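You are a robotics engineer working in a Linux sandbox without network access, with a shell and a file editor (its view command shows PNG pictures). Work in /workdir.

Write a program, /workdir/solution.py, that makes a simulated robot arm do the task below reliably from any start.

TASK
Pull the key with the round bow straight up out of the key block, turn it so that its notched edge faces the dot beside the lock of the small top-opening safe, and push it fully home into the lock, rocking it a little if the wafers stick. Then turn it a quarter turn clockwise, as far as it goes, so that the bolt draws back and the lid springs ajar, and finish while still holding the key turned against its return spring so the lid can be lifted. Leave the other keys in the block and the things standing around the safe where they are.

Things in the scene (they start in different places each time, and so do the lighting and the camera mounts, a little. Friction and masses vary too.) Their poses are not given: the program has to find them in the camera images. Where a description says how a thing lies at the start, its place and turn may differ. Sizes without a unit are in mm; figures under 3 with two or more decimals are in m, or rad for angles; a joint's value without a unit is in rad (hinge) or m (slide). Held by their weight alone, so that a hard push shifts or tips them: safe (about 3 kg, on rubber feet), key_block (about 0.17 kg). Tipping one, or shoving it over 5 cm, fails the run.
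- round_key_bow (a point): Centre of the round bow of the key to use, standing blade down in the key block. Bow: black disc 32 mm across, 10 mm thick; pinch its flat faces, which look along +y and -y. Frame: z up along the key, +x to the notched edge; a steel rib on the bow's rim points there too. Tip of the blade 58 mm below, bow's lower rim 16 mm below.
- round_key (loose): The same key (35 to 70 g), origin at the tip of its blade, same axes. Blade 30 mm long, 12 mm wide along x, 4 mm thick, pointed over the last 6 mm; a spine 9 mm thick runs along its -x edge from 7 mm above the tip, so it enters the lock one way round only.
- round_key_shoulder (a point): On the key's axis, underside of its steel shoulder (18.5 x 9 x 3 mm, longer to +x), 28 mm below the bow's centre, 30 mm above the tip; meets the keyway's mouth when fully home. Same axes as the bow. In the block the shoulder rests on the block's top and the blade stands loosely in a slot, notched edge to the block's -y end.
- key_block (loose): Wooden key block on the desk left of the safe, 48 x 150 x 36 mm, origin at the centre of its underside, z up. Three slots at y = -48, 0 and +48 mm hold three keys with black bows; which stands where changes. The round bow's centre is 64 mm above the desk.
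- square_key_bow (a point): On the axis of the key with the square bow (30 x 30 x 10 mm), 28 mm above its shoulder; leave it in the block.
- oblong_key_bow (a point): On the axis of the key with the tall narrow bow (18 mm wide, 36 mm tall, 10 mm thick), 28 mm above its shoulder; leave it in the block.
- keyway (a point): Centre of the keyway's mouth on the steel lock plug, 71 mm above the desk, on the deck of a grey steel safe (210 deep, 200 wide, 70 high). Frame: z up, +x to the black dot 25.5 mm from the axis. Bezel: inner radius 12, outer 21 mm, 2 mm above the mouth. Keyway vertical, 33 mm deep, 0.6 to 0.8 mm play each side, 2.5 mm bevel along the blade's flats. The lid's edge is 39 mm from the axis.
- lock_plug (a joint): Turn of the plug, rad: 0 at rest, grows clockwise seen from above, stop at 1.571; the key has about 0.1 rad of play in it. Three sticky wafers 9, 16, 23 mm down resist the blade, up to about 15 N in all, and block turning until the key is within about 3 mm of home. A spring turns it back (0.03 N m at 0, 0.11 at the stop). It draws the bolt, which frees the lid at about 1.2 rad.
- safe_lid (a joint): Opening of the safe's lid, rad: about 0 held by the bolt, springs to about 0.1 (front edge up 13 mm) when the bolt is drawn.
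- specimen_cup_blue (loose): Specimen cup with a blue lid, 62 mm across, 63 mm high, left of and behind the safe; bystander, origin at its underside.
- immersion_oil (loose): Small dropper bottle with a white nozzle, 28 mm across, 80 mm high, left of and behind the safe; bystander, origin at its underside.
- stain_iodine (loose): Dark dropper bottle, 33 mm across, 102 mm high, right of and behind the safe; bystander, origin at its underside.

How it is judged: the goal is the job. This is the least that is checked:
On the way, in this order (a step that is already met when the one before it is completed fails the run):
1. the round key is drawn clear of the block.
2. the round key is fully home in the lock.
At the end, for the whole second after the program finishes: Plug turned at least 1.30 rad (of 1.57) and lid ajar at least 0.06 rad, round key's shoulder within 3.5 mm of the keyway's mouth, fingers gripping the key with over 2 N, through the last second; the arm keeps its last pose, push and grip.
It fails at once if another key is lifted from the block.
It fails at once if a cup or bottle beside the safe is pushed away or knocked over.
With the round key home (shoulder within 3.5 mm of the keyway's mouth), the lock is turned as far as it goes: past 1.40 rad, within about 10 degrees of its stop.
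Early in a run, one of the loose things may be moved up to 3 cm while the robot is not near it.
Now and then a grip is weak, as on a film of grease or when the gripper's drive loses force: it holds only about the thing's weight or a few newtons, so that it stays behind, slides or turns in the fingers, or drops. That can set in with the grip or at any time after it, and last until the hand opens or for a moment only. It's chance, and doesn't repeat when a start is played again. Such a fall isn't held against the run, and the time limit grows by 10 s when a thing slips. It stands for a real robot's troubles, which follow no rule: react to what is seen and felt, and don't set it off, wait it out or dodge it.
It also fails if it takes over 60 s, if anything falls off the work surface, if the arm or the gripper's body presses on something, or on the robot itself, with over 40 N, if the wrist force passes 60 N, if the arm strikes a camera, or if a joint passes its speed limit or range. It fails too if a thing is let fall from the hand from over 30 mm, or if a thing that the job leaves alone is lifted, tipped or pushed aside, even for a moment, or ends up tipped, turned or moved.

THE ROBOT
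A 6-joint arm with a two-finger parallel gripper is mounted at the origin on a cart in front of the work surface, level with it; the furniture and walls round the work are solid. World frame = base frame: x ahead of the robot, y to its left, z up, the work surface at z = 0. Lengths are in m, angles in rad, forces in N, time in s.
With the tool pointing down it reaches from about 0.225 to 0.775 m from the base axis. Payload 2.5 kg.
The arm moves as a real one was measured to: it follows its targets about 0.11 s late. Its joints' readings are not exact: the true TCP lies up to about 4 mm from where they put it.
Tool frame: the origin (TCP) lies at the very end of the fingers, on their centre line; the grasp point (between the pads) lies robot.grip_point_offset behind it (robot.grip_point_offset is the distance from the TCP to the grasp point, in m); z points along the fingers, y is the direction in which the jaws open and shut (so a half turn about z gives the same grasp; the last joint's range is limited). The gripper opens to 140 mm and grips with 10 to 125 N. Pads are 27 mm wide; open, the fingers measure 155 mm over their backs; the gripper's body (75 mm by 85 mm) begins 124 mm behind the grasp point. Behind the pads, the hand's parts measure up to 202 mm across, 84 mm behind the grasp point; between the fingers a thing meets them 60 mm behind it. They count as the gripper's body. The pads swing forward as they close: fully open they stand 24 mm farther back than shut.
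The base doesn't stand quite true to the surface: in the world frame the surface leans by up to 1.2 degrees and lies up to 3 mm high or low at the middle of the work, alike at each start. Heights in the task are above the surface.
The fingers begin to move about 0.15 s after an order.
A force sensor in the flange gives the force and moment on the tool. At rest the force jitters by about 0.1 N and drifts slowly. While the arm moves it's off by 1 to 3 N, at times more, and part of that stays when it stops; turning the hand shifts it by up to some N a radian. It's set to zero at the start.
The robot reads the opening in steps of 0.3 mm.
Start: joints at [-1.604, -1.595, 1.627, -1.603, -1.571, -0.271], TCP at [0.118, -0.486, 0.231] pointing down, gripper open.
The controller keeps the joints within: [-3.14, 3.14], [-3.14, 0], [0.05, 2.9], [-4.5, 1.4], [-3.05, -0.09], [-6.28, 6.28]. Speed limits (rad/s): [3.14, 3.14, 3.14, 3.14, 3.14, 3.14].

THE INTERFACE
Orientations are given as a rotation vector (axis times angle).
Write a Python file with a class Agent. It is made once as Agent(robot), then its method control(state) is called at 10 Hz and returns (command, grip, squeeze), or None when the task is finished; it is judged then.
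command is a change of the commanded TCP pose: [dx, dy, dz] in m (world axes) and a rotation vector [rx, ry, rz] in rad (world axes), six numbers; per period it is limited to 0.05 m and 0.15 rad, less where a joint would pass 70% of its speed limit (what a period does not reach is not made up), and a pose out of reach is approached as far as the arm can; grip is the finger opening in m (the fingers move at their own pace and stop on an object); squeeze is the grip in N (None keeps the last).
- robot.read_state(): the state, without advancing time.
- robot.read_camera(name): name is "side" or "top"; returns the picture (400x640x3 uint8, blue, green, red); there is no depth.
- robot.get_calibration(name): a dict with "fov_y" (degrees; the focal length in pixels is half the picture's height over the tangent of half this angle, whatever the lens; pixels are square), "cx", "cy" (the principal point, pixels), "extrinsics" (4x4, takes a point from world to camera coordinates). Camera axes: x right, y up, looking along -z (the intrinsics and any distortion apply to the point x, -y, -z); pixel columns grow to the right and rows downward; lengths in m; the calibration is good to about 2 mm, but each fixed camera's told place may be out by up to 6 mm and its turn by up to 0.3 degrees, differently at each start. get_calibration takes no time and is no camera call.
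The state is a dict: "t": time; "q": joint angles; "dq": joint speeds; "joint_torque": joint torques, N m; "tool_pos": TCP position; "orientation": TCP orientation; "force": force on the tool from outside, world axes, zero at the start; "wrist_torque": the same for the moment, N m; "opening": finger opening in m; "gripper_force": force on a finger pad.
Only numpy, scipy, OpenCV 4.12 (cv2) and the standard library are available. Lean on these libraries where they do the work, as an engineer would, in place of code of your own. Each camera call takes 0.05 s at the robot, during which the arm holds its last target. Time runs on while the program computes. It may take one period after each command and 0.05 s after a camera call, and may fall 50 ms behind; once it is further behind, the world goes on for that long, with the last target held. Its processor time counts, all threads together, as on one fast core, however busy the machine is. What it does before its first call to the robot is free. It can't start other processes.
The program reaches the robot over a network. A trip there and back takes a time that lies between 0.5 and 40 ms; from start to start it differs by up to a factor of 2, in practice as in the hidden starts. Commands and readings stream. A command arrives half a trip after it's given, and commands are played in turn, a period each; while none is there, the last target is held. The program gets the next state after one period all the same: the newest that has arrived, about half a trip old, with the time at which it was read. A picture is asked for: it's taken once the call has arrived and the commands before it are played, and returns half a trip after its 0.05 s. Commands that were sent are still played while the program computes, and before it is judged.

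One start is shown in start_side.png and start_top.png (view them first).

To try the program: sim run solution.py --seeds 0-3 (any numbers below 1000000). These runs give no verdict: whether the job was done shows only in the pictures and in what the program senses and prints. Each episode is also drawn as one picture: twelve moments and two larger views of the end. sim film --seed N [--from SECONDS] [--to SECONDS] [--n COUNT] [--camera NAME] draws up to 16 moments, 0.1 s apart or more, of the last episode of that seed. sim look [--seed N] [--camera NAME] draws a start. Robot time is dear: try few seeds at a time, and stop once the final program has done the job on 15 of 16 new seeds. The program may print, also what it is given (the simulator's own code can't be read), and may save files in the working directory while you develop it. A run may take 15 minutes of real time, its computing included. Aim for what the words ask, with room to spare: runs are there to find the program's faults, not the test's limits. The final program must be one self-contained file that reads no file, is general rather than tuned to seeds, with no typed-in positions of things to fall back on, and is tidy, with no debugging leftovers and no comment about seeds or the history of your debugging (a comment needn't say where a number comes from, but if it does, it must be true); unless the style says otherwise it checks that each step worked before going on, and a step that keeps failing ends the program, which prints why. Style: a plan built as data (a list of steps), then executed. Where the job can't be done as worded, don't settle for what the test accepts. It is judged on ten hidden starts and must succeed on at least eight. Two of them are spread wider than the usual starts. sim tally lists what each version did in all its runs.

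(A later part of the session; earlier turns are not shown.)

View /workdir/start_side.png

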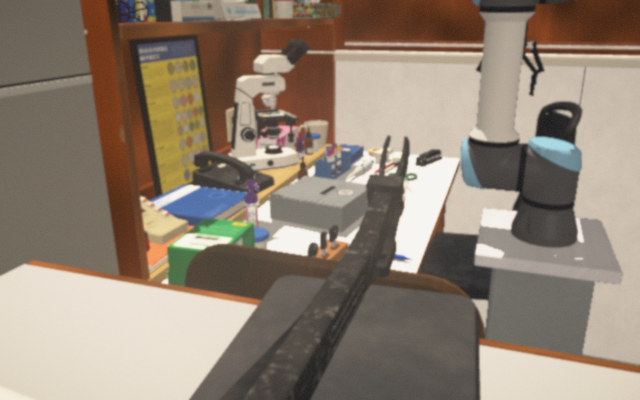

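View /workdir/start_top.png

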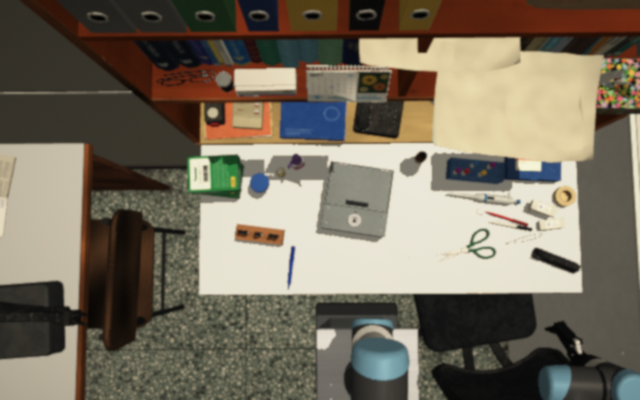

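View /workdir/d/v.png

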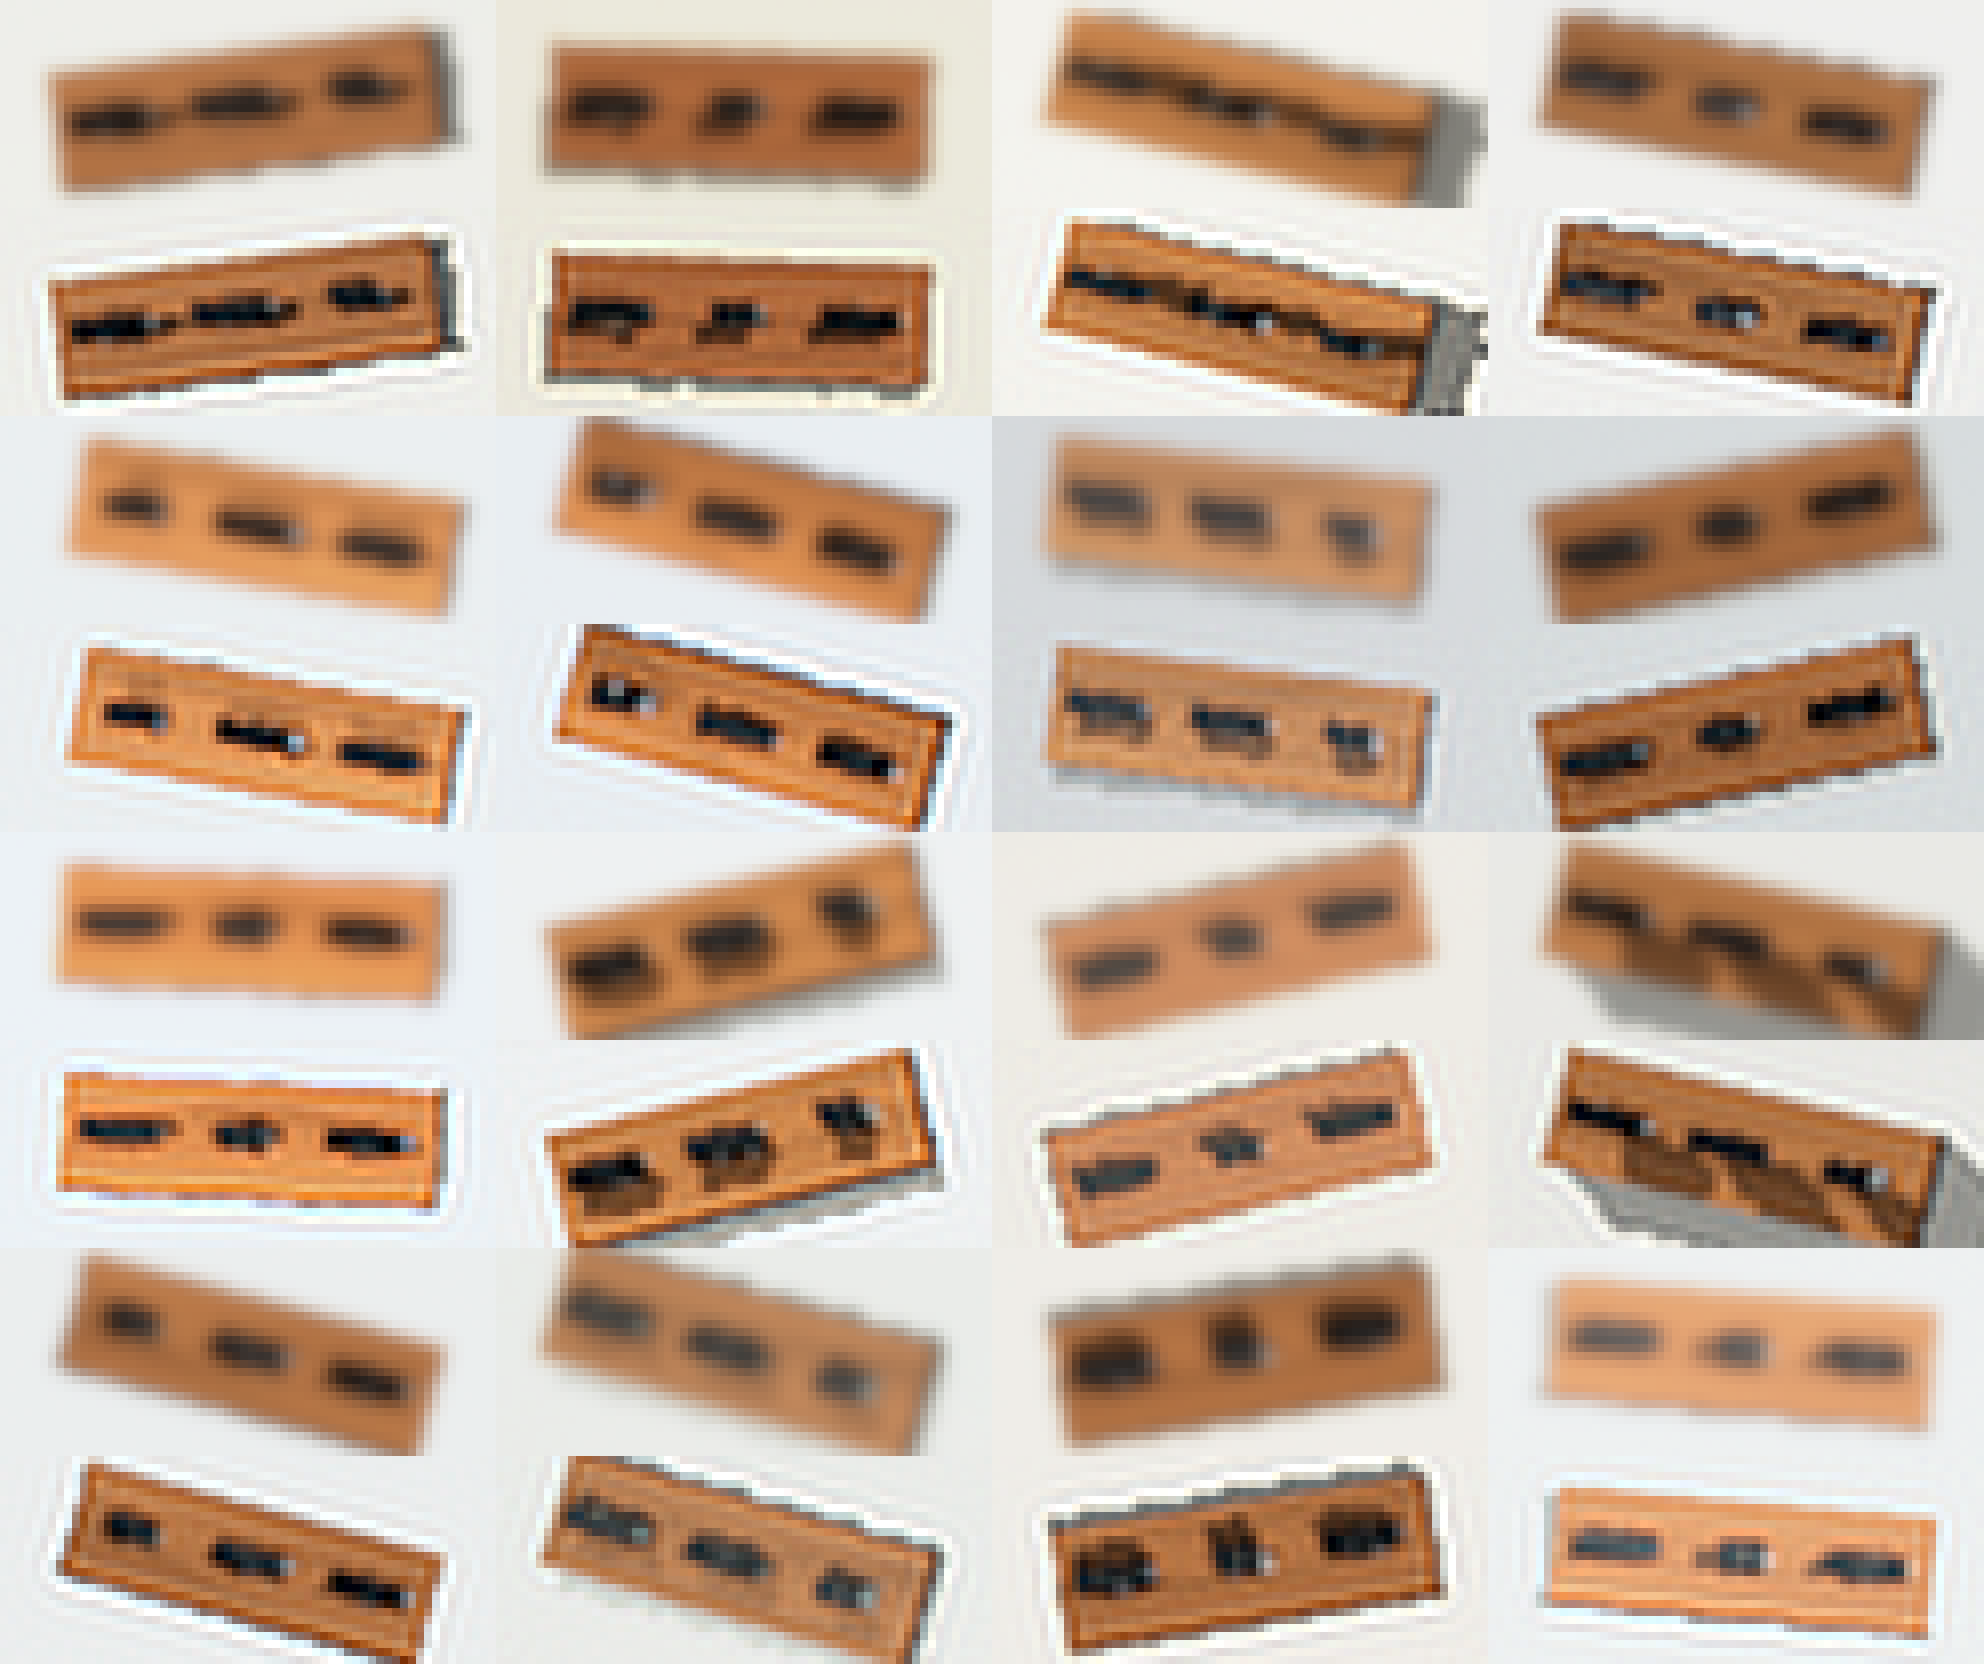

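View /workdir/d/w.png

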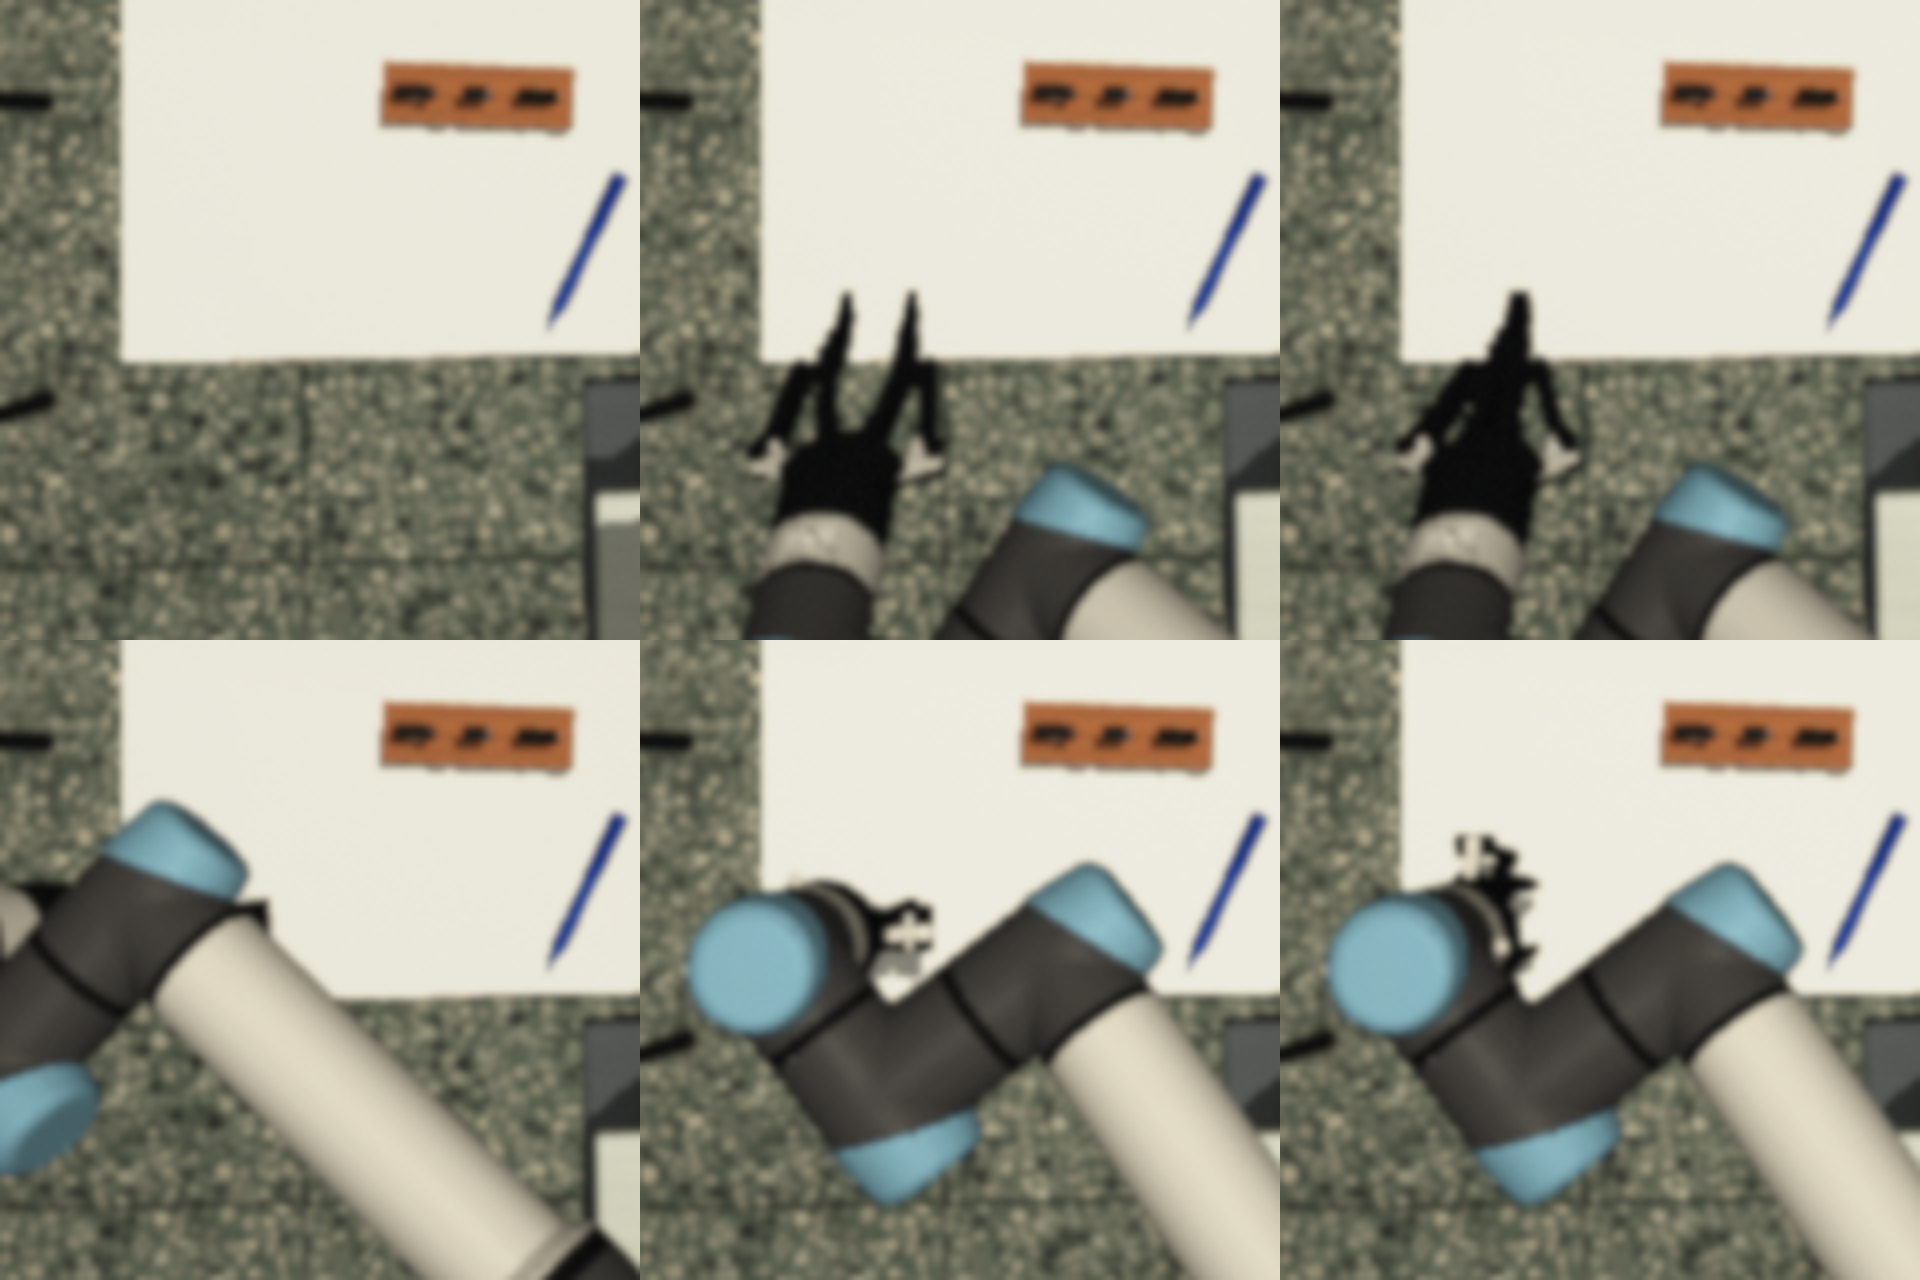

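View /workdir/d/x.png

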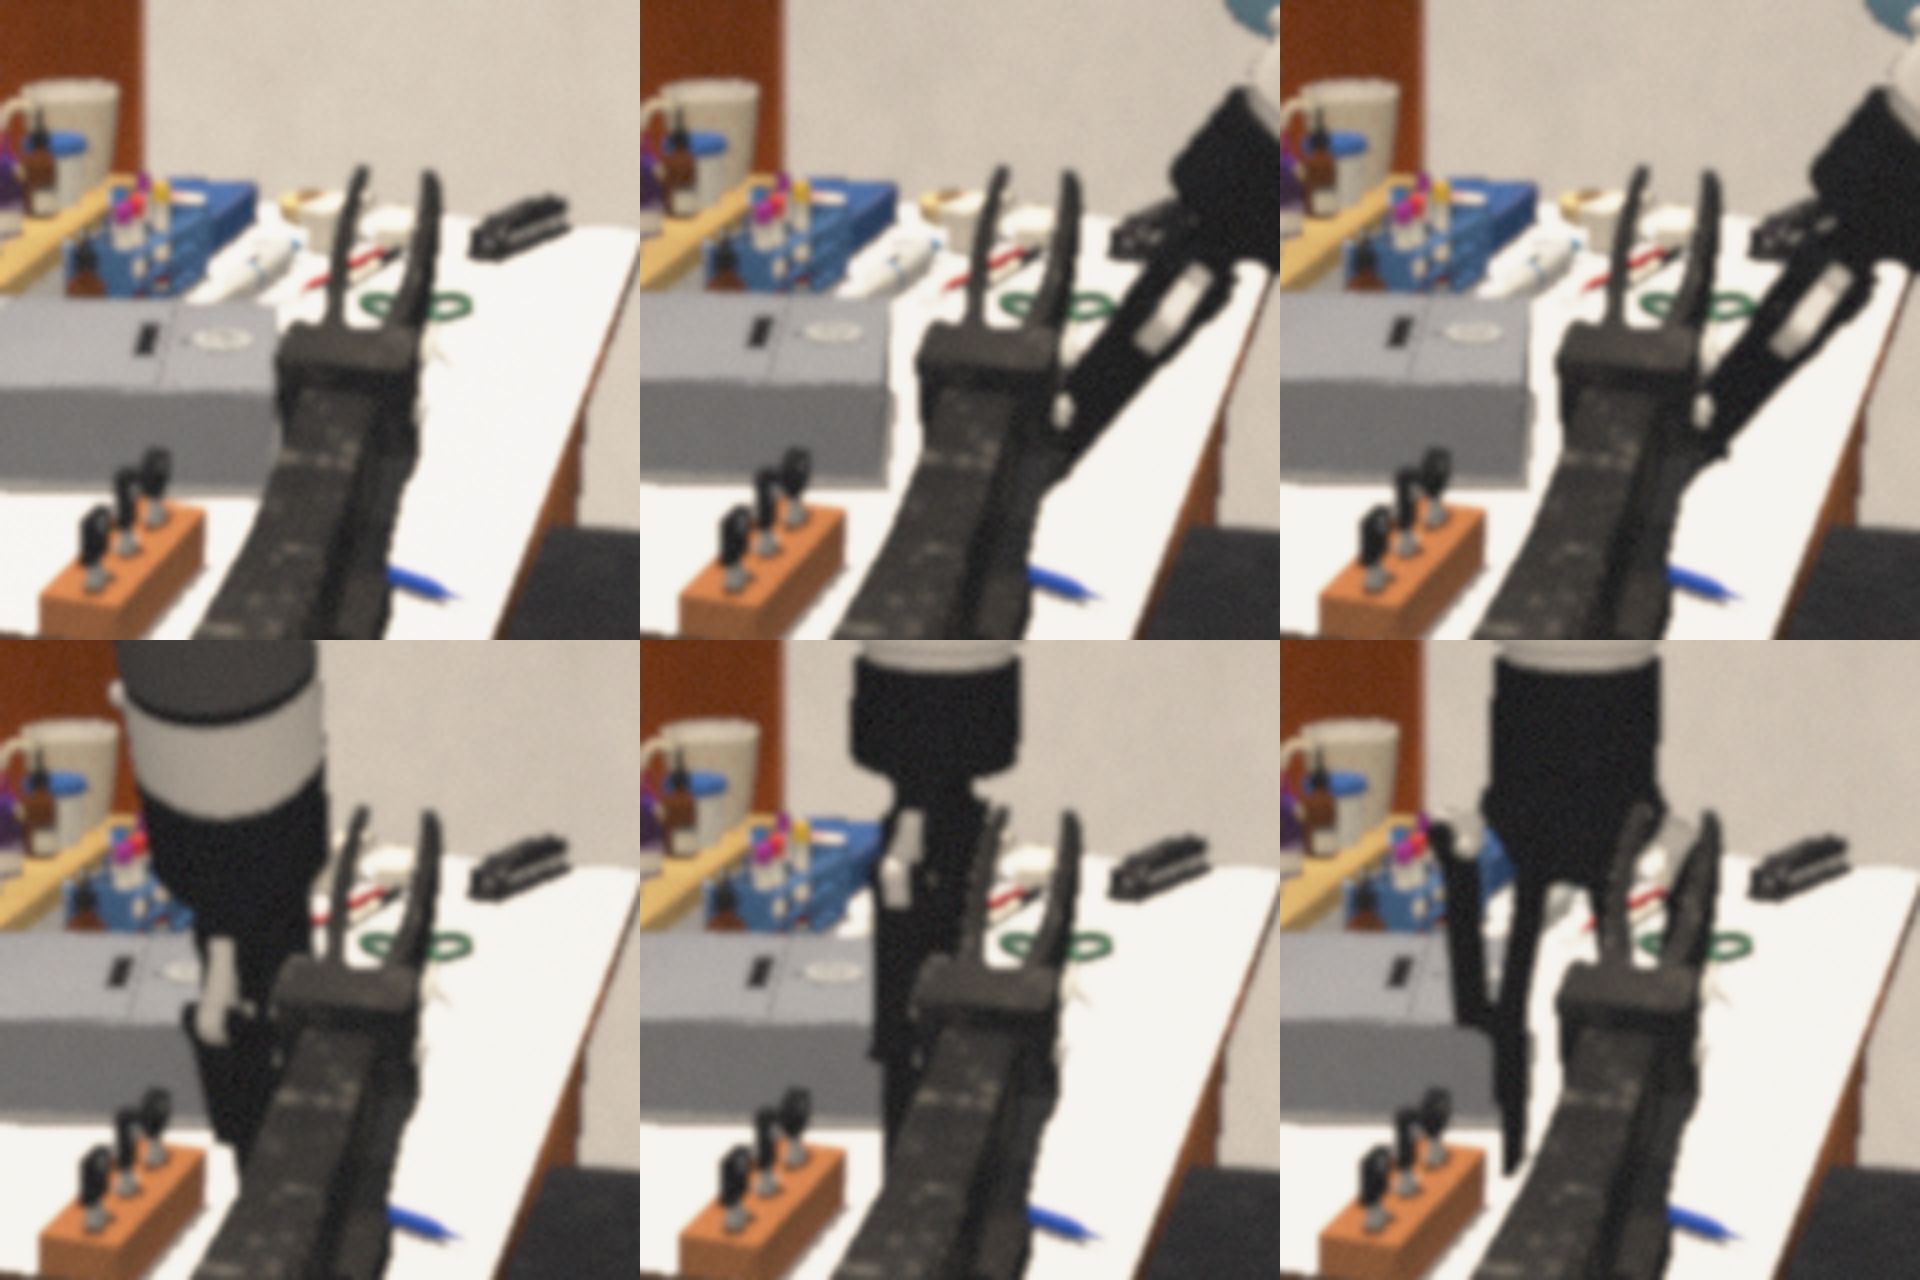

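```bash
cd /workdir; cat > v3.py <<'E'
import pickle,cv2,numpy as np,time
np.set_printoptions(precision=2,suppress=True,linewidth=220)
c,sh,log=pickle.load(open('d/h1.pkl','rb'))
t=sh[0][1]['top'].astype(float)
print(t[210:222,270:312:3,0].T)
print(((t[210:221,268:312,0]-60)/(220-60)).sum(0))
print(sh[2][1]['top'][268:292,220:240,1])
def sharpen(im,sig,n=60):
    im=im.astype(np.float32);lo=im.min((0,1));hi=np.percentile(im,95,axis=(0,1)).astype('f4')+1
    B=lambda a:cv2.GaussianBlur(a,(0,0),sig)
    x=im.copy();y=x.copy()
    for k in range(n):
        xn=np.clip(y+B(im-B(y)),lo-8,hi); y=xn+k/(k+3)*(xn-x); x=xn
    return x
rows=[]
ims=[sh[2][1]['top'][260:296,200:262],sh[1][1]['top'][260:296,200:262]]
for i in (2,11,13):
    t=pickle.load(open(f'd/s{i}.pkl','rb'))[1]['top'][0].astype(float)
    m=((t[...,2]-t[...,0])>60)[190:285,210:340]; y,x=np.nonzero(m); y=int(np.median(y))+190;x=int(np.median(x))+210
    ims.append(t[y-15:y+15,x-31:x+31])
ims.append(sh[0][1]['top'][190:230,350:412])
for im in ims:
    rows.append(np.hstack([im]+[sharpen(im,s) for s in (1.0,1.15,1.3)]))
cv2.imwrite('d/v.png',cv2.resize(np.vstack(rows).clip(0,255).astype('u1'),None,fx=8,fy=8,interpolation=0))
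E
python3 v3.py
```

View /workdir/d/v.png

View /workdir/pics/film_17_1.png

```text
[[220. 221. 219. 218. 203. 157.  97.  64.  58.  55.  48.  36.]
 [220. 221. 220. 219. 205. 161. 101.  66.  58.  55.  48.  36.]
 [220. 220. 220. 218. 204. 162. 104.  67.  58.  58.  54.  44.]
 [219. 220. 220. 219. 205. 164. 106.  68.  59.  59.  60.  58.]
 [220. 220. 220. 218. 207. 173. 118.  74.  59.  59.  60.  60.]
 [221. 220. 220. 219. 208. 174. 120.  74.  59.  58.  57.  54.]
 [221. 220. 220. 219. 212. 185. 134.  84.  61.  58.  54.  44.]
 [220. 220. 220. 219. 213. 187. 137.  84.  61.  59.  58.  59.]
 [220. 220. 220. 219. 213. 190. 140.  85.  62.  59.  61.  62.]
 [220. 220. 221. 220. 218. 203. 156.  95.  63.  59.  61.  61.]
 [220. 221. 221. 220. 219. 203. 157.  96.  63.  59.  58.  51.]
 [220. 220. 220. 220. 219. 204. 164. 104.  67.  60.  58.  52.]
 [220. 220. 220. 220. 219. 204. 163. 105.  68.  59.  60.  56.]
 [220. 221. 220. 220. 219. 206. 168. 113.  72.  61.  60.  59.]]
[5.65 5.65 5.62 5.63 5.66 5.71 5.75 5.79 5.78 5.78 5.85 5.87 5.89 5.98 6.05 6.09 6.09 6.06 6.08 6.18 6.3  6.36 6.36 6.36 6.39 6.38 6.43 6.54 6.67 6.72 6.71 6.72 6.73 6.76 6.83 6.85 6.86 6.88 6.86 6.87 6.9  7.   7.06
 7.16]
[[233 233 233 233 233 233 233 233 233 234 233 233 233 233 234 233 233 233 233 233]
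 [234 234 233 234 234 234 233 233 233 233 233 233 233 233 233 233 233 233 233 233]
 [234 233 233 233 233 234 233 233 232 232 232 233 233 233 233 233 234 233 233 233]
 [234 234 234 233 234 233 231 227 223 220 221 224 228 231 233 233 233 233 233 233]
 [234 234 233 233 233 231 223 201 180 172 172 184 208 227 232 233 233 233 233 233]
 [233 234 234 234 233 229 209 164 117  97  97 126 179 219 232 233 233 233 233 233]
 [234 234 233 234 233 227 196 134  69  39  44  84 153 208 229 232 233 233 233 233]
 [234 233 233 233 232 223 183 112  45  19  23  63 132 196 227 232 233 233 233 233]
 [233 234 234 233 230 216 169  95  34  15  18  52 119 187 224 232 233 233 233 233]
 [233 233 234 233 229 207 150  78  27  13  18  47 113 184 224 232 233 233 233 233]
 [234 233 234 233 227 196 132  61  21  13  15  41 105 180 223 232 233 233 233 233]
 [233 234 233 232 225 187 114  46  17  12  14  38 102 178 223 232 233 233 233 233]
 [234 233 232 229 215 171  98  36  14  11  14  43 108 181 223 232 233 233 233 233]
 [233 233 230 218 186 134  71  26  13  11  19  53 120 187 225 232 233 233 233 233]
 [233 232 226 196 143  84  39  17  12  12  19  55 123 190 226 233 233 233 233 233]
 [233 230 216 172 104  46  19  13  10  12  18  52 118 187 225 232 233 233 233 233]
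 [231 225 198 146  75  27  14  13  10  12  17  48 113 184 225 232 233 233 233 233]
 [227 207 165 108  52  19  13  11  13  12  15  42 107 181 224 232 233 233 233 233]
 [221 185 123  65  29  15  14  14  12  13  16  41 104 178 221 231 233 232 233 233]
 [218 174 100  40  17  10  14  13  12  12  17  45 106 172 211 225 229 231 232 232]
 [206 163  89  31  15  12  11  13  11  13  18  48 101 149 176 193 209 222 226 226]
 [162 123  65  24  13  12  11  13  11  12  16  39  75 102 115 131 159 185 196 197]
 [ 93  66  34  16  11  11  10  12  12  13  13  25  41  51  54  65  97 130 151 154]
 [ 36  25  16  11  11  10  11  11  13  11  11  13  19  21  21  28  51  84 110 119]]
```

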